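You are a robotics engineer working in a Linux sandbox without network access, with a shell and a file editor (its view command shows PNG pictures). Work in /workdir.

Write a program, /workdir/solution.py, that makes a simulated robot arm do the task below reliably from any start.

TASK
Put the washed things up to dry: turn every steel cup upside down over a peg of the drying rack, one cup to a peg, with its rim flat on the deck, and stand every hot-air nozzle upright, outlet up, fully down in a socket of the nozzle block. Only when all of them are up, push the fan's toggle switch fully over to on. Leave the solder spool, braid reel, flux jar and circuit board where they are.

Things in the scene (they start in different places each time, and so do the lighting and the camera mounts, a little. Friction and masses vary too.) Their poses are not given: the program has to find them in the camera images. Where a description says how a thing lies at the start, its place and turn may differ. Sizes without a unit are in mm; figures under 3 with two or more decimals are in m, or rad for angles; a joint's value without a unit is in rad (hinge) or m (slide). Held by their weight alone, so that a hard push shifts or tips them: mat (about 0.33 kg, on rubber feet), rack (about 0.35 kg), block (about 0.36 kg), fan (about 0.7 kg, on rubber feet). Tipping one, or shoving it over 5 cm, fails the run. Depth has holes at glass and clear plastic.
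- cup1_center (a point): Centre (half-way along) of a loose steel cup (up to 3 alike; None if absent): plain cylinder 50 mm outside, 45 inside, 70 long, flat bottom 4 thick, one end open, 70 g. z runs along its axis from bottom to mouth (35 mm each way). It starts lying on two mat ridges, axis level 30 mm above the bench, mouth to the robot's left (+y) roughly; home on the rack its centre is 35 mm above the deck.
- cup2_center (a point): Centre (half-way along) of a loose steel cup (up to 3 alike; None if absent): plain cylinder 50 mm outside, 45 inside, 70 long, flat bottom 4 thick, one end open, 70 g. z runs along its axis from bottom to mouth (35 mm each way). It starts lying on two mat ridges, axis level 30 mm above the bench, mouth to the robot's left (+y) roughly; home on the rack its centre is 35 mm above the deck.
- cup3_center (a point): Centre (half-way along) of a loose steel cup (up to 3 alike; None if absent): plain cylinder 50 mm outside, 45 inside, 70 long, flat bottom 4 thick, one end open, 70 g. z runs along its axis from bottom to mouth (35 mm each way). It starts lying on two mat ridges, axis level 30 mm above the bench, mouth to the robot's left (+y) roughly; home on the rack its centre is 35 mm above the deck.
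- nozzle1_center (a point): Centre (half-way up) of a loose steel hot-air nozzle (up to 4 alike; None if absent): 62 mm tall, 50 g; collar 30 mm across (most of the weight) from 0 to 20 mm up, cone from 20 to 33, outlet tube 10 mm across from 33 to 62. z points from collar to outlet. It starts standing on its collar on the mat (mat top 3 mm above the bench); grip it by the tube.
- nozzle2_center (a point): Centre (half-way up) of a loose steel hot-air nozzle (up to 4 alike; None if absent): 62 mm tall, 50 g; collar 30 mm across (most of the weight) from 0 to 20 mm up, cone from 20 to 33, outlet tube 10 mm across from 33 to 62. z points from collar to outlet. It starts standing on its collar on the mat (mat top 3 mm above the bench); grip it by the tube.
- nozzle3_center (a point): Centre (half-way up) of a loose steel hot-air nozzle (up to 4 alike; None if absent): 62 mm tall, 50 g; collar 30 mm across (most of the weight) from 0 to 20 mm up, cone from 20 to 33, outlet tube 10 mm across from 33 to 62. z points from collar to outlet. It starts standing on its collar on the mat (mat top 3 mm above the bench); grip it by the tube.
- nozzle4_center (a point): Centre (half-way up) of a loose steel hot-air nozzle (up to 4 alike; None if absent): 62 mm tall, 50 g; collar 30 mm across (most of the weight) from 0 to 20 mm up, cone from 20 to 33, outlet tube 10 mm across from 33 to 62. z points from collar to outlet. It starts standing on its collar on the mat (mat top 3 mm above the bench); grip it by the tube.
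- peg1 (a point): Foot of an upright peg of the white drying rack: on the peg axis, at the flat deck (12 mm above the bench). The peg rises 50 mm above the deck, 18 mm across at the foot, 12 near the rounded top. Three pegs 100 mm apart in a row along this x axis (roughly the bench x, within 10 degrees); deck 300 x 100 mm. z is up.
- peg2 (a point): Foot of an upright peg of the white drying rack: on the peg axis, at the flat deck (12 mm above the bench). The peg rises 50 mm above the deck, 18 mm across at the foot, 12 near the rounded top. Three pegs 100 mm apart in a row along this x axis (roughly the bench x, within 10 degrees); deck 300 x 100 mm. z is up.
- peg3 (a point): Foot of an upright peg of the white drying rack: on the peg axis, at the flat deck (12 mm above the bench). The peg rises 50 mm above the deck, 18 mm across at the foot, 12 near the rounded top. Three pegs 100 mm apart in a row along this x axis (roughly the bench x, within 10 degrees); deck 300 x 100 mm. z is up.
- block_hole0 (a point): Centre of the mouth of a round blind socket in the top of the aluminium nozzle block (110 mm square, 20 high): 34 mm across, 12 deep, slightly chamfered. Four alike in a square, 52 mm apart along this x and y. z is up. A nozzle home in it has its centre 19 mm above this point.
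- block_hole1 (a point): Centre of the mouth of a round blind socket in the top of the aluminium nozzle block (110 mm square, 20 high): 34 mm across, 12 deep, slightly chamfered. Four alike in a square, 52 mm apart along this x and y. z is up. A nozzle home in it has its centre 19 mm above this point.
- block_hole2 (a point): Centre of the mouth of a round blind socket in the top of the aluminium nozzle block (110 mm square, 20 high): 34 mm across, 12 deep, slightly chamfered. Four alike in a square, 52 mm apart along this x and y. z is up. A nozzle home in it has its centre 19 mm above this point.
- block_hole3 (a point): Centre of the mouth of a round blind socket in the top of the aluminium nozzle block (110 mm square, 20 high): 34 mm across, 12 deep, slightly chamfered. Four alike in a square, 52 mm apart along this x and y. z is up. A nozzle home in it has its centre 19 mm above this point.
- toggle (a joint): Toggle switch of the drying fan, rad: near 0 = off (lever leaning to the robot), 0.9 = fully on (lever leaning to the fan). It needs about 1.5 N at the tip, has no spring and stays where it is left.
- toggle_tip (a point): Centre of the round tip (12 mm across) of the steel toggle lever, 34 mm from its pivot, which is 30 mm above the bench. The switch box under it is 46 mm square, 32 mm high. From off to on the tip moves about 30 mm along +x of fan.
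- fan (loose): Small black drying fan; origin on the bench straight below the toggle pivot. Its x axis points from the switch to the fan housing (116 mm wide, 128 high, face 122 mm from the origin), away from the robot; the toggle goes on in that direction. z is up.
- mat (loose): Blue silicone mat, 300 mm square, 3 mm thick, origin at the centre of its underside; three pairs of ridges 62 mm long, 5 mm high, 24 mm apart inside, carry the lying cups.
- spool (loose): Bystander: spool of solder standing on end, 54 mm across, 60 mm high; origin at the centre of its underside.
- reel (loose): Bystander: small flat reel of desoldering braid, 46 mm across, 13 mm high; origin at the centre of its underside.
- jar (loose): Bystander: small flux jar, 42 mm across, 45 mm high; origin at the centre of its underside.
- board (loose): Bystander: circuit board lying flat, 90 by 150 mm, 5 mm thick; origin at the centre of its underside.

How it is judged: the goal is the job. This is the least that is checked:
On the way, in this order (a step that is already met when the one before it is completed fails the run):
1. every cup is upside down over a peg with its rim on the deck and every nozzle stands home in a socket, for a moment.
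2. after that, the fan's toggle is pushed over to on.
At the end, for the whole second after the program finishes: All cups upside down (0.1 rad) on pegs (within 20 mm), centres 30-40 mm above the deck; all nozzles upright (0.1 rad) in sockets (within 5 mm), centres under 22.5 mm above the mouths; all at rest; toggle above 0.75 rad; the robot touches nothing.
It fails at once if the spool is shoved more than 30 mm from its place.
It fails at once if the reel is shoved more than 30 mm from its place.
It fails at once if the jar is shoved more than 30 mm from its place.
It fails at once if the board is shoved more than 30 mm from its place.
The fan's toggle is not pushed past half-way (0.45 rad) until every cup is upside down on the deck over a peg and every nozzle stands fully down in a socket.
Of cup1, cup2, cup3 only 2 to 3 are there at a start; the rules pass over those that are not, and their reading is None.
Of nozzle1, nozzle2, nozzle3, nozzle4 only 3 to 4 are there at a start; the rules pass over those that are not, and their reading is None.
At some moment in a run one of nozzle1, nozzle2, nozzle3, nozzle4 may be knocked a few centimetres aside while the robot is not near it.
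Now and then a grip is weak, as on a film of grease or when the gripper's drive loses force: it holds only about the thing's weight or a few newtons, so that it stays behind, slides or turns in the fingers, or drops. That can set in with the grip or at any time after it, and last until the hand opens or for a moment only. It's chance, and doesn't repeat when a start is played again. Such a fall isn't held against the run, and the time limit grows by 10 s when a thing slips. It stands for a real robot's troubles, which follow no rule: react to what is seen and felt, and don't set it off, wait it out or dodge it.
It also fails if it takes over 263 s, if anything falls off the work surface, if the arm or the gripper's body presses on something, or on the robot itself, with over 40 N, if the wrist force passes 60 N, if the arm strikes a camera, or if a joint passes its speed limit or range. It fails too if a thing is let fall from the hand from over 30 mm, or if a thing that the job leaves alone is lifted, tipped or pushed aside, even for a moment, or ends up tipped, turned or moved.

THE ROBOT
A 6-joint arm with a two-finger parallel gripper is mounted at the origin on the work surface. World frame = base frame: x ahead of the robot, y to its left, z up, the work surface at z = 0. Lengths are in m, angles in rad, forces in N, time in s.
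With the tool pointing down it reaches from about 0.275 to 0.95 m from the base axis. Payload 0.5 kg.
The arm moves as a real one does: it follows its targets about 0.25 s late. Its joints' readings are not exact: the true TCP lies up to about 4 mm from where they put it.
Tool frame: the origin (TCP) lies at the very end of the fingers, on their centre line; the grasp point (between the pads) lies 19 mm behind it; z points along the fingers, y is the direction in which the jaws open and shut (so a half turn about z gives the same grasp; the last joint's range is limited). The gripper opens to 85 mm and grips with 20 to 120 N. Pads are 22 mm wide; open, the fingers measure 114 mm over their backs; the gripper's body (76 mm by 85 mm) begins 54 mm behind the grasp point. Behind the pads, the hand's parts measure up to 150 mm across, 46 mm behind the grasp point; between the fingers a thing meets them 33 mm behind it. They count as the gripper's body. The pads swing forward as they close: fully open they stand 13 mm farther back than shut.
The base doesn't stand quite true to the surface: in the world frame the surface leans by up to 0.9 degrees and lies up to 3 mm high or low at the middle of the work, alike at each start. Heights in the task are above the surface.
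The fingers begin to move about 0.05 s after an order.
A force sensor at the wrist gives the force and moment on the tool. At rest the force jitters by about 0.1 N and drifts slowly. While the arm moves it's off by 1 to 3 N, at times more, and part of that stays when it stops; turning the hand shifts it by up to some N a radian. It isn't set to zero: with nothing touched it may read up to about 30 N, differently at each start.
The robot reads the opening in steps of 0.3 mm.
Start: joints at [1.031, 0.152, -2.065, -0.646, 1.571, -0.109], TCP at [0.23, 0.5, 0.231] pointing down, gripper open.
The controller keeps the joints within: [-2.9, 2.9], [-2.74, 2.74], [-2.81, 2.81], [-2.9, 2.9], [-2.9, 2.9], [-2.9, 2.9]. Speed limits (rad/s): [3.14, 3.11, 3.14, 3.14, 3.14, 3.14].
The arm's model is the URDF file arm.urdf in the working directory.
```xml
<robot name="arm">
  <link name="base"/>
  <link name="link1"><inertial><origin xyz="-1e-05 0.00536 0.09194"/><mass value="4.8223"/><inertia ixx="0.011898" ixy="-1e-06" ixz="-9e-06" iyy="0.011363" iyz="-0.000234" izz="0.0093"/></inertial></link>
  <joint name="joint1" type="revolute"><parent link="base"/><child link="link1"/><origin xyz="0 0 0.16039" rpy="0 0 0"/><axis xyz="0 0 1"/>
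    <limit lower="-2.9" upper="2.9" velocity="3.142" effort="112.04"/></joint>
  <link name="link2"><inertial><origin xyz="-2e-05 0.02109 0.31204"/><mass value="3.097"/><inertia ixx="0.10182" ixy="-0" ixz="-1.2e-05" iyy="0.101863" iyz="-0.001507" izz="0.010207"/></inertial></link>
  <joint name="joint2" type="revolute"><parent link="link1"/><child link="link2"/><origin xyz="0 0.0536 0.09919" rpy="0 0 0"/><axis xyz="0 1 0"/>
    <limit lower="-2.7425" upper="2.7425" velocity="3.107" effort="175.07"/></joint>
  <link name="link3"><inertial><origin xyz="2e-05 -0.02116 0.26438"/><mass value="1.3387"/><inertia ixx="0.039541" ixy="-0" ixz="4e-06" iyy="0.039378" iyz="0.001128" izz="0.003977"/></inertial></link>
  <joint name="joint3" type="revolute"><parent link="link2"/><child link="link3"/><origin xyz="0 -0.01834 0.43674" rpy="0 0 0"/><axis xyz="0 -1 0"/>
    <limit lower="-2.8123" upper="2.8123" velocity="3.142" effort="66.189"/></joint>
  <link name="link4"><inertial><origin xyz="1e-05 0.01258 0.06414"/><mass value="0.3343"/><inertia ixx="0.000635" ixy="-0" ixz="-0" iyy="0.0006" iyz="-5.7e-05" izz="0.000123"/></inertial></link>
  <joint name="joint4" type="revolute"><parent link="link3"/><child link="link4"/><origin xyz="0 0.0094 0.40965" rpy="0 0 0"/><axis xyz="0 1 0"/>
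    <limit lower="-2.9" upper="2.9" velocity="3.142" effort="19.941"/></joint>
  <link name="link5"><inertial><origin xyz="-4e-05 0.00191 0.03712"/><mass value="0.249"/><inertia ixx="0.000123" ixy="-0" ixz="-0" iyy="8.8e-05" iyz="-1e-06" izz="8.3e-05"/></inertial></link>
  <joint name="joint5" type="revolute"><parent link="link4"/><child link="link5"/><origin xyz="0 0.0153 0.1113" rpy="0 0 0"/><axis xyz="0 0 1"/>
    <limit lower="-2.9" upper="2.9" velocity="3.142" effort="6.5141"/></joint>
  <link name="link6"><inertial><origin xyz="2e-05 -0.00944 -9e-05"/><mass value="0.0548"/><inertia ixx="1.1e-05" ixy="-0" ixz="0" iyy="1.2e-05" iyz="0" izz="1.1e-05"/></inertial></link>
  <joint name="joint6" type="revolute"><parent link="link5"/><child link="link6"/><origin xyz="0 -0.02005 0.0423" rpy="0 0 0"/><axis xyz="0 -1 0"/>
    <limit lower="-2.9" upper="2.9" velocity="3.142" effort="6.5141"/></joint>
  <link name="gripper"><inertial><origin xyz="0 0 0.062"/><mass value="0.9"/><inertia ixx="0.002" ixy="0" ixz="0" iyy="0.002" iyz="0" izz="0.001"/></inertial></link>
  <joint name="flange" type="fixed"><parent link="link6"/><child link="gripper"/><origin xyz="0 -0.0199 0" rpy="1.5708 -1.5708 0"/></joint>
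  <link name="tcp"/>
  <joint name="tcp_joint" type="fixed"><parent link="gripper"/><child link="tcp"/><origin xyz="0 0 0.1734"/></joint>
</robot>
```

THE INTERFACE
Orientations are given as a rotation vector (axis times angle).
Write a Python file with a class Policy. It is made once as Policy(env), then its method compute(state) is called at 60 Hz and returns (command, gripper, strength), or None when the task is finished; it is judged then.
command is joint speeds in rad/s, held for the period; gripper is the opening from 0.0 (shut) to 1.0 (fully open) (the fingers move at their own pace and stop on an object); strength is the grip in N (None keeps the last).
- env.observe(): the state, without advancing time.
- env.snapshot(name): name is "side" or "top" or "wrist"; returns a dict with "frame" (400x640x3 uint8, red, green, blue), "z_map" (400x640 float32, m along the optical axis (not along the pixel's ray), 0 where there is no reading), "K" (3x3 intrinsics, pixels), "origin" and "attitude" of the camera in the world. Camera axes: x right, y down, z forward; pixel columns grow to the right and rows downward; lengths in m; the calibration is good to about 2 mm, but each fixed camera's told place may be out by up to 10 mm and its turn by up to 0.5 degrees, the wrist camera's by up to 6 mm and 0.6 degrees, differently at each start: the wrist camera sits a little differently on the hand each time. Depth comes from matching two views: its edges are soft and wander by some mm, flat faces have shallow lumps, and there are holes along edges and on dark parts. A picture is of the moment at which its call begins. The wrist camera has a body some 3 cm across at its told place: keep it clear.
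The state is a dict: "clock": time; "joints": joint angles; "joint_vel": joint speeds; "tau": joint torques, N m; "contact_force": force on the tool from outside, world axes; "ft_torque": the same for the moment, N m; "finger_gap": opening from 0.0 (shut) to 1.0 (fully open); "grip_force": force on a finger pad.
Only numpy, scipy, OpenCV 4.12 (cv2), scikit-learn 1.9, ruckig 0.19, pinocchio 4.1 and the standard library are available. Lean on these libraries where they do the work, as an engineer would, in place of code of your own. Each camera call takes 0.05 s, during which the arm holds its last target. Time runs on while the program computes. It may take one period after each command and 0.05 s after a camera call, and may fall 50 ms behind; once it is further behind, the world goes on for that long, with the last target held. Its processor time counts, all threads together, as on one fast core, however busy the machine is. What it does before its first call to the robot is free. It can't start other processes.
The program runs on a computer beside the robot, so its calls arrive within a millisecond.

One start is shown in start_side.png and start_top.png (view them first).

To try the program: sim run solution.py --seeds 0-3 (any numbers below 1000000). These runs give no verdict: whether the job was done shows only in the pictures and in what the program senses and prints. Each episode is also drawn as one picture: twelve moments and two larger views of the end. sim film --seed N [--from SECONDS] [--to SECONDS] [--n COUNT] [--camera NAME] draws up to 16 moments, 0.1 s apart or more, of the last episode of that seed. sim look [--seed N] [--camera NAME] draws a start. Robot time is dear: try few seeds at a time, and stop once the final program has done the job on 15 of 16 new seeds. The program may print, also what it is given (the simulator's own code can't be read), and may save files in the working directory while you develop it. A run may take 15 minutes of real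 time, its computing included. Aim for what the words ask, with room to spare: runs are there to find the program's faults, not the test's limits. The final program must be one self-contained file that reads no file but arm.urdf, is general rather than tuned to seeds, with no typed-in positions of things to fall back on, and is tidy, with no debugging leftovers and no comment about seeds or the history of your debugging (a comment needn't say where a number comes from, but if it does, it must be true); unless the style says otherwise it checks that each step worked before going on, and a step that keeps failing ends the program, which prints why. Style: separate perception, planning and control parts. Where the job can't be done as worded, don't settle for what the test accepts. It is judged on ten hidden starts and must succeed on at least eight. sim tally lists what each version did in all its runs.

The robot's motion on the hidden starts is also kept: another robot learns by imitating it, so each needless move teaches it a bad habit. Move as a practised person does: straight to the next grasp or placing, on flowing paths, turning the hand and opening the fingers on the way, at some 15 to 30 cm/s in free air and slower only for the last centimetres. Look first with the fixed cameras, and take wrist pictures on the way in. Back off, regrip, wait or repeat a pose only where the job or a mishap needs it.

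View /workdir/start_side.png

View /workdir/start_top.png

```bash
cd /workdir; ls -la; sim --help; nproc; python -V; cat arm.urdf | head -5
```

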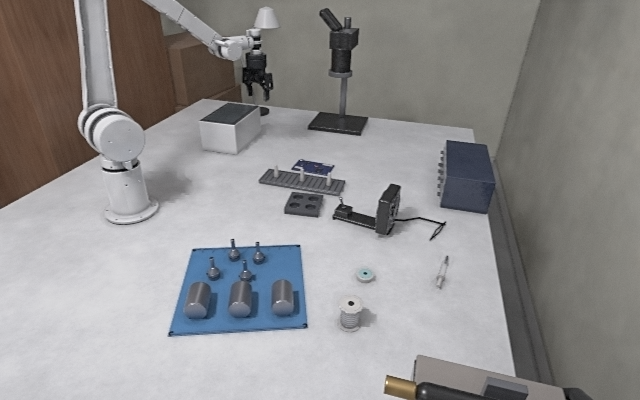

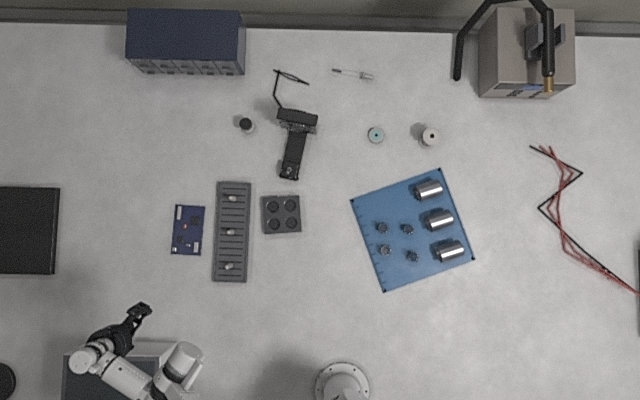

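```text
total 676
drwxr-xr-x  3 agent agent   4096 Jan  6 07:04 .
drwxr-xr-x 23 root  root    4096 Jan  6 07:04 ..
-rw-r--r--  1 agent agent   3036 Jan  1  1970 arm.urdf
drwxr-xr-x  2 agent agent   4096 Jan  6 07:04 pics
-rw-r--r--  1 agent agent 317372 Jan  1  1970 start_side.png
-rw-r--r--  1 agent agent 354759 Jan  1  1970 start_top.png
usage: sim [-h] {run,look,film,tally} ...

positional arguments:
  {run,look,film,tally}

options:
  -h, --help            show this help message and exit
4
Python 3.13.15
<robot name="arm">
  <link name="base"/>
  <link name="link1"><inertial><origin xyz="-1e-05 0.00536 0.09194"/><mass value="4.8223"/><inertia ixx="0.011898" ixy="-1e-06" ixz="-9e-06" iyy="0.011363" iyz="-0.000234" izz="0.0093"/></inertial></link>
  <joint name="joint1" type="revolute"><parent link="base"/><child link="link1"/><origin xyz="0 0 0.16039" rpy="0 0 0"/><axis xyz="0 0 1"/>
    <limit lower="-2.9" upper="2.9" velocity="3.142" effort="112.04"/></joint>
```

```bash
cd /workdir; for c in run look film tally; do sim $c --help; done; ls pics; for s in 1 2 3 4; do sim look --seed $s; done; ls pics; python -c "import matplotlib; print('mpl')"; pip list 2>/dev/null
```

```text
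usage: sim run [-h] [--seeds SEEDS] [--film] program

positional arguments:
  program

options:
  -h, --help     show this help message and exit
  --seeds SEEDS
  --film
usage: sim look [-h] [--seed SEED] [--camera CAMERA]

options:
  -h, --help       show this help message and exit
  --seed SEED
  --camera CAMERA
usage: sim film [-h] [--seed SEED] [--from START] [--to STOP] [--n N]
                [--camera CAMERA]

options:
  -h, --help       show this help message and exit
  --seed SEED
  --from START
  --to STOP
  --n N
  --camera CAMERA
usage: sim tally [-h] [program]

positional arguments:
  program

options:
  -h, --help  show this help message and exit
picture: /workdir/pics/look_1.png
picture: /workdir/pics/look_2.png
picture: /workdir/pics/look_3.png
picture: /workdir/pics/look_4.png
look_1.png
look_2.png
look_3.png
look_4.png
Traceback (most recent call last):
  File "<string>", line 1, in <module>
    import matplotlib; print('mpl')
    ^^^^^^^^^^^^^^^^^
ModuleNotFoundError: No module named 'matplotlib'
```

View /workdir/pics/look_1.png

View /workdir/pics/look_2.png

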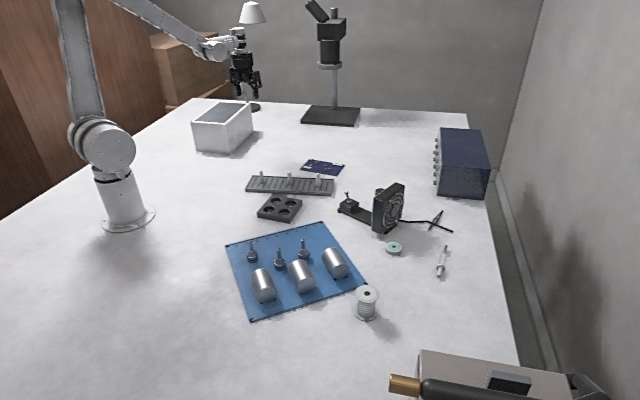

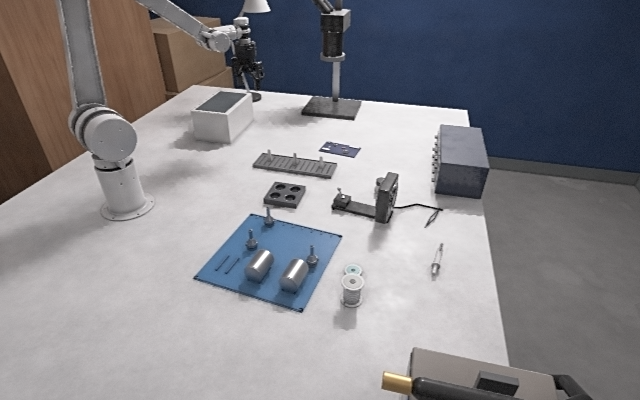

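```bash
cd /workdir; mkdir -p dev data; cat > dev/grab.py <<'E'
import numpy as np, pickle, time, os
class Policy:
    def __init__(s, env):
        s.env=env
    def compute(s, st):
        d={n:s.env.snapshot(n) for n in ('top','side','wrist')}
        d['st']=st
        k=len([f for f in os.listdir('/workdir/data') if f.startswith('g')])
        pickle.dump(d,open('/workdir/data/g%d_%d.pkl'%(k,os.getpid()),'wb'))
        print(st)
        for n in ('top','side','wrist'): print(n,d[n]['K'].tolist(),d[n]['origin'],d[n]['attitude'])
        return None
E
time sim run dev/grab.py --seeds 0-7; ls data pics
```

```text
seed 0: ran (1.45 s)
  peaks (forces smoothed over 0.04 s; joint_speed as a share of its limit): {'wrist_N': 0.09, 'joint_speed': 0.0}
  printed:
    {'clock': 0.0, 'joints': array([ 1.03080113,  0.15214636, -2.06585037, -0.64534707,  1.57080669,
           -0.10921646]), 'joint_vel': array([ 1.17818268e-03, -6.12588043e-04, -1.64038949e-03, -1.55556546e-03,
           -1.72940133e-03, -2.11433758e-05]), 'tau': array([-1.36575750e-01, -1.64829680e+01,  1.25832255e+01, -2.04626549e+00,
           -1.12143868e-02,  2.60101046e-03]), 'contact_force': array([ 2.37610489,  4.28096538, -7.15237848]), 'ft_torque': array([ 0.10020056, -0.13361088, -0.0451474 ]), 'grip_force': 0.0, 'finger_gap': 1.000878220140515}
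    top [[403.32017780945864, 0.0, 324.70510472864856], [0.0, 403.32017780945864, 189.86003400113714], [0.0, 0.0, 1.0]] [0.49843811 0.06259969 1.20390228] [-2.16010705  2.18259613 -0.09985306]
    side [[391.4264399160694, 0.0, 318.88771116007143], [0.0, 391.4264399160694, 206.43216431753618], [0.0, 0.0, 1.0]] [ 0.844105   -0.86600297  0.67061448] [-2.11697814 -0.26594022  0.14900243]
    wrist [[345.56480426053344, 0.0, 315.40687584341885], [0.0, 345.56480426053344, 190.8806610872224], [0.0, 0.0, 1.0]] [0.26871438 0.55804846 0.37361525] [ 2.80069671 -0.61261781 -0.08675   ]
seed 1: ran (1.45 s)
  peaks (forces smoothed over 0.04 s; joint_speed as a share of its limit): {'wrist_N': 0.09, 'joint_speed': 0.0}
  printed:
    {'clock': 0.0, 'joints': array([ 1.0308087 ,  0.1521533 , -2.06586092, -0.6453546 ,  1.57080883,
           -0.10919645]), 'joint_vel': array([-0.00033471,  0.0004539 , -0.00131772, -0.00073609,  0.00248051,
            0.00188778]), 'tau': array([-1.35180930e-01, -1.64914025e+01,  1.25864090e+01, -2.04531028e+00,
           -4.10669149e-03,  6.01793942e-03]), 'contact_force': array([ 0.55851735, -4.28501788, -1.84983756]), 'ft_torque': array([-0.03020102,  0.02748745, -0.04930226]), 'grip_force': 0.0, 'finger_gap': 1.000878220140515}
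    top [[403.32017780945864, 0.0, 324.70510472864856], [0.0, 403.32017780945864, 189.86003400113714], [0.0, 0.0, 1.0]] [0.4761521  0.07458792 1.22205613] [-2.14074455  2.18524041 -0.1027694 ]
    side [[391.4264399160694, 0.0, 318.88771116007143], [0.0, 391.4264399160694, 206.43216431753618], [0.0, 0.0, 1.0]] [ 0.84392183 -0.852168    0.68558845] [-2.1387628  -0.22728437  0.16915072]
    wrist [[345.56480426053344, 0.0, 315.40687584341885], [0.0, 345.56480426053344, 190.8806610872224], [0.0, 0.0, 1.0]] [0.26871702 0.55804687 0.37361409] [ 2.80069671 -0.61261781 -0.08675   ]
seed 2: ran (1.45 s)
  peaks (forces smoothed over 0.04 s; joint_speed as a share of its limit): {'wrist_N': 0.09, 'joint_speed': 0.0}
  printed:
    {'clock': 0.0, 'joints': array([ 1.03081889,  0.15215355, -2.06585605, -0.64534778,  1.5708006 ,
           -0.10919038]), 'joint_vel': array([-0.00060753, -0.00091204,  0.00194173,  0.00014432,  0.00142044,
           -0.00162982]), 'tau': array([-1.36552644e-01, -1.64970722e+01,  1.25829741e+01, -2.04639372e+00,
           -1.06307496e-02, -4.60507540e-03]), 'contact_force': array([-0.18021134, -1.46525868, -6.19222749]), 'ft_torque': array([ 0.06061147,  0.08181356, -0.0190418 ]), 'grip_force': 0.0, 'finger_gap': 1.000878220140515}
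    top [[403.32017780945864, 0.0, 324.70510472864856], [0.0, 403.32017780945864, 189.86003400113714], [0.0, 0.0, 1.0]] [0.49117847 0.0895793  1.23177414] [-2.19465656  2.16171981 -0.13175542]
    side [[391.4264399160694, 0.0, 318.88771116007143], [0.0, 391.4264399160694, 206.43216431753618], [0.0, 0.0, 1.0]] [ 0.84151049 -0.84589023  0.70810905] [-2.15973798 -0.27028602  0.13186392]
    wrist [[345.56480426053344, 0.0, 315.40687584341885], [0.0, 345.56480426053344, 190.8806610872224], [0.0, 0.0, 1.0]] [0.2687225  0.55804734 0.37361324] [ 2.80069671 -0.61261781 -0.08675   ]
seed 3: ran (1.45 s)
  peaks (forces smoothed over 0.04 s; joint_speed as a share of its limit): {'wrist_N': 0.09, 'joint_speed': 0.0}
  printed:
    {'clock': 0.0, 'joints': array([ 1.03081155,  0.15215219, -2.06586361, -0.64534864,  1.57081901,
           -0.10920043]), 'joint_vel': array([-0.00096783,  0.00116134,  0.00078992,  0.00057981, -0.00033739,
           -0.00111606]), 'tau': array([-1.41936083e-01, -1.65065980e+01,  1.25815251e+01, -2.03917755e+00,
           -7.59551833e-03, -8.94225241e-04]), 'contact_force': array([2.08261538, 0.13049508, 0.46573204]), 'ft_torque': array([-0.00669371, -0.02713999, -0.00432703]), 'grip_force': 0.0, 'finger_gap': 1.000878220140515}
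    top [[403.32017780945864, 0.0, 324.70510472864856], [0.0, 403.32017780945864, 189.86003400113714], [0.0, 0.0, 1.0]] [0.50374243 0.07303025 1.23163754] [-2.2049054   2.15469475 -0.06265518]
    side [[391.4264399160694, 0.0, 318.88771116007143], [0.0, 391.4264399160694, 206.43216431753618], [0.0, 0.0, 1.0]] [ 0.82358763 -0.83832853  0.67353201] [-2.13116939 -0.26488663  0.14418344]
    wrist [[345.56480426053344, 0.0, 315.40687584341885], [0.0, 345.56480426053344, 190.8806610872224], [0.0, 0.0, 1.0]] [0.2687165  0.5580475  0.37361445] [ 2.80069671 -0.61261781 -0.08675   ]
seed 4: ran (1.45 s)
  peaks (forces smoothed over 0.04 s; joint_speed as a share of its limit): {'wrist_N': 0.09, 'joint_speed': 0.0}
  printed:
    {'clock': 0.0, 'joints': array([ 1.03081048,  0.15215361, -2.06585819, -0.64534257,  1.57081041,
           -0.10920095]), 'joint_vel': array([-1.54936857e-04,  5.86298704e-04, -7.17821919e-05, -1.62158623e-03,
           -9.14964140e-04,  4.99266717e-04]), 'tau': array([-1.37674376e-01, -1.65020628e+01,  1.25814963e+01, -2.04384300e+00,
           -1.63830427e-02, -3.49160829e-03]), 'contact_force': array([-5.34064871, -0.57300798, -1.54285245]), 'ft_torque': array([ 0.00205042,  0.16210362, -0.04396425]), 'grip_force': 0.0, 'finger_gap': 1.000878220140515}
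    top [[403.32017780945864, 0.0, 324.70510472864856], [0.0, 403.32017780945864, 189.86003400113714], [0.0, 0.0, 1.0]] [0.47804325 0.06089592 1.22360766] [-2.16495979  2.14753947 -0.09334824]
    side [[391.4264399160694, 0.0, 318.88771116007143], [0.0, 391.4264399160694, 206.43216431753618], [0.0, 0.0, 1.0]] [ 0.85950476 -0.88076423  0.69994958] [-2.11985393 -0.30456377  0.17674439]
    wrist [[345.56480426053344, 0.0, 315.40687584341885], [0.0, 345.56480426053344, 190.8806610872224], [0.0, 0.0, 1.0]] [0.26871646 0.55804636 0.37361397] [ 2.80069671 -0.61261781 -0.08675   ]
seed 5: ran (1.45 s)
  peaks (forces smoothed over 0.04 s; joint_speed as a share of its limit): {'wrist_N': 0.09, 'joint_speed': 0.0}
  printed:
    {'clock': 0.0, 'joints': array([ 1.03081212,  0.15214559, -2.06586016, -0.64536018,  1.57081185,
           -0.10921046]), 'joint_vel': array([ 6.78651709e-04,  2.37715827e-03, -5.16097575e-04, -2.59769478e-03,
            7.69070436e-04, -5.55415823e-05]), 'tau': array([-1.37038150e-01, -1.65138515e+01,  1.25750538e+01, -2.04087839e+00,
           -1.81093809e-02,  3.02270837e-03]), 'contact_force': array([ 0.86068951, -4.99199669, -1.01909286]), 'ft_torque': array([-0.31725051, -0.09963642,  0.20368366]), 'grip_force': 0.0, 'finger_gap': 1.000878220140515}
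    top [[403.32017780945864, 0.0, 324.70510472864856], [0.0, 403.32017780945864, 189.86003400113714], [0.0, 0.0, 1.0]] [0.48809385 0.08517543 1.21248894] [-2.16100916  2.20063005 -0.11366471]
    side [[391.4264399160694, 0.0, 318.88771116007143], [0.0, 391.4264399160694, 206.43216431753618], [0.0, 0.0, 1.0]] [ 0.82481814 -0.85591161  0.6934111 ] [-2.12382641 -0.2282262   0.16373738]
    wrist [[345.56480426053344, 0.0, 315.40687584341885], [0.0, 345.56480426053344, 190.8806610872224], [0.0, 0.0, 1.0]] [0.26872081 0.55804827 0.37361397] [ 2.80069671 -0.61261781 -0.08675   ]
seed 6: ran (1.45 s)
  peaks (forces smoothed over 0.04 s; joint_speed as a share of its limit): {'wrist_N': 0.09, 'joint_speed': 0.0}
  printed:
    {'clock': 0.0, 'joints': array([ 1.03080045,  0.15214435, -2.06586043, -0.64535188,  1.57079808,
           -0.10919168]), 'joint_vel': array([-0.00109853,  0.00195447,  0.00071167, -0.00179433, -0.00060609,
            0.00066248]), 'tau': array([-1.39674474e-01, -1.65027417e+01,  1.25825486e+01, -2.03781533e+00,
           -4.47500840e-03,  2.90434312e-03]), 'contact_force': array([-2.11660517,  5.78763653,  0.62063165]), 'ft_torque': array([0.15295961, 0.04106397, 0.03289383]), 'grip_force': 0.0, 'finger_gap': 1.000878220140515}
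    top [[403.32017780945864, 0.0, 324.70510472864856], [0.0, 403.32017780945864, 189.86003400113714], [0.0, 0.0, 1.0]] [0.5135389  0.06014951 1.21739247] [-2.1953622   2.16425444 -0.08645068]
    side [[391.4264399160694, 0.0, 318.88771116007143], [0.0, 391.4264399160694, 206.43216431753618], [0.0, 0.0, 1.0]] [ 0.84276799 -0.86177304  0.68706182] [-2.10815146 -0.30599588  0.14014464]
    wrist [[345.56480426053344, 0.0, 315.40687584341885], [0.0, 345.56480426053344, 190.8806610872224], [0.0, 0.0, 1.0]] [0.26871655 0.55804682 0.37361415] [ 2.80069671 -0.61261781 -0.08675   ]
seed 7: ran (1.45 s)
  peaks (forces smoothed over 0.04 s; joint_speed as a share of its limit): {'wrist_N': 0.09, 'joint_speed': 0.0}
  printed:
    {'clock': 0.0, 'joints': array([ 1.03080323,  0.15215387, -2.06586204, -0.64536308,  1.57081047,
           -0.10920801]), 'joint_vel': array([-0.00078824,  0.00015088,  0.00066609, -0.00044801,  0.00190888,
           -0.00128576]), 'tau': array([-1.37841392e-01, -1.64954898e+01,  1.25773351e+01, -2.03168120e+00,
           -1.55592684e-02, -8.91685351e-03]), 'contact_force': array([ 1.23424904, -4.04773124,  0.41420312]), 'ft_torque': array([-0.07411963, -0.03158875, -0.01431573]), 'grip_force': 0.0, 'finger_gap': 1.000878220140515}
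    top [[403.32017780945864, 0.0, 324.70510472864856], [0.0, 403.32017780945864, 189.86003400113714], [0.0, 0.0, 1.0]] [0.47180402 0.0631251  1.20708755] [-2.18687845  2.12136742 -0.09804814]
    side [[391.4264399160694, 0.0, 318.88771116007143], [0.0, 391.4264399160694, 206.43216431753618], [0.0, 0.0, 1.0]] [ 0.82489797 -0.86815431  0.6936589 ] [-2.1393765  -0.22798228  0.16889596]
    wrist [[345.56480426053344, 0.0, 315.40687584341885], [0.0, 345.56480426053344, 190.8806610872224], [0.0, 0.0, 1.0]] [0.26871754 0.558044   0.37361275] [ 2.80069671 -0.61261781 -0.08675   ]
8 run
data:
g0_1121.pkl
g1_1123.pkl
g2_1120.pkl
g3_1118.pkl
g4_1651.pkl
g5_1654.pkl
g6_1657.pkl
g7_1660.pkl

pics:
look_1.png
look_2.png
look_3.png
look_4.png

real	0m14.100s
user	0m0.037s
sys	0m0.000s
```

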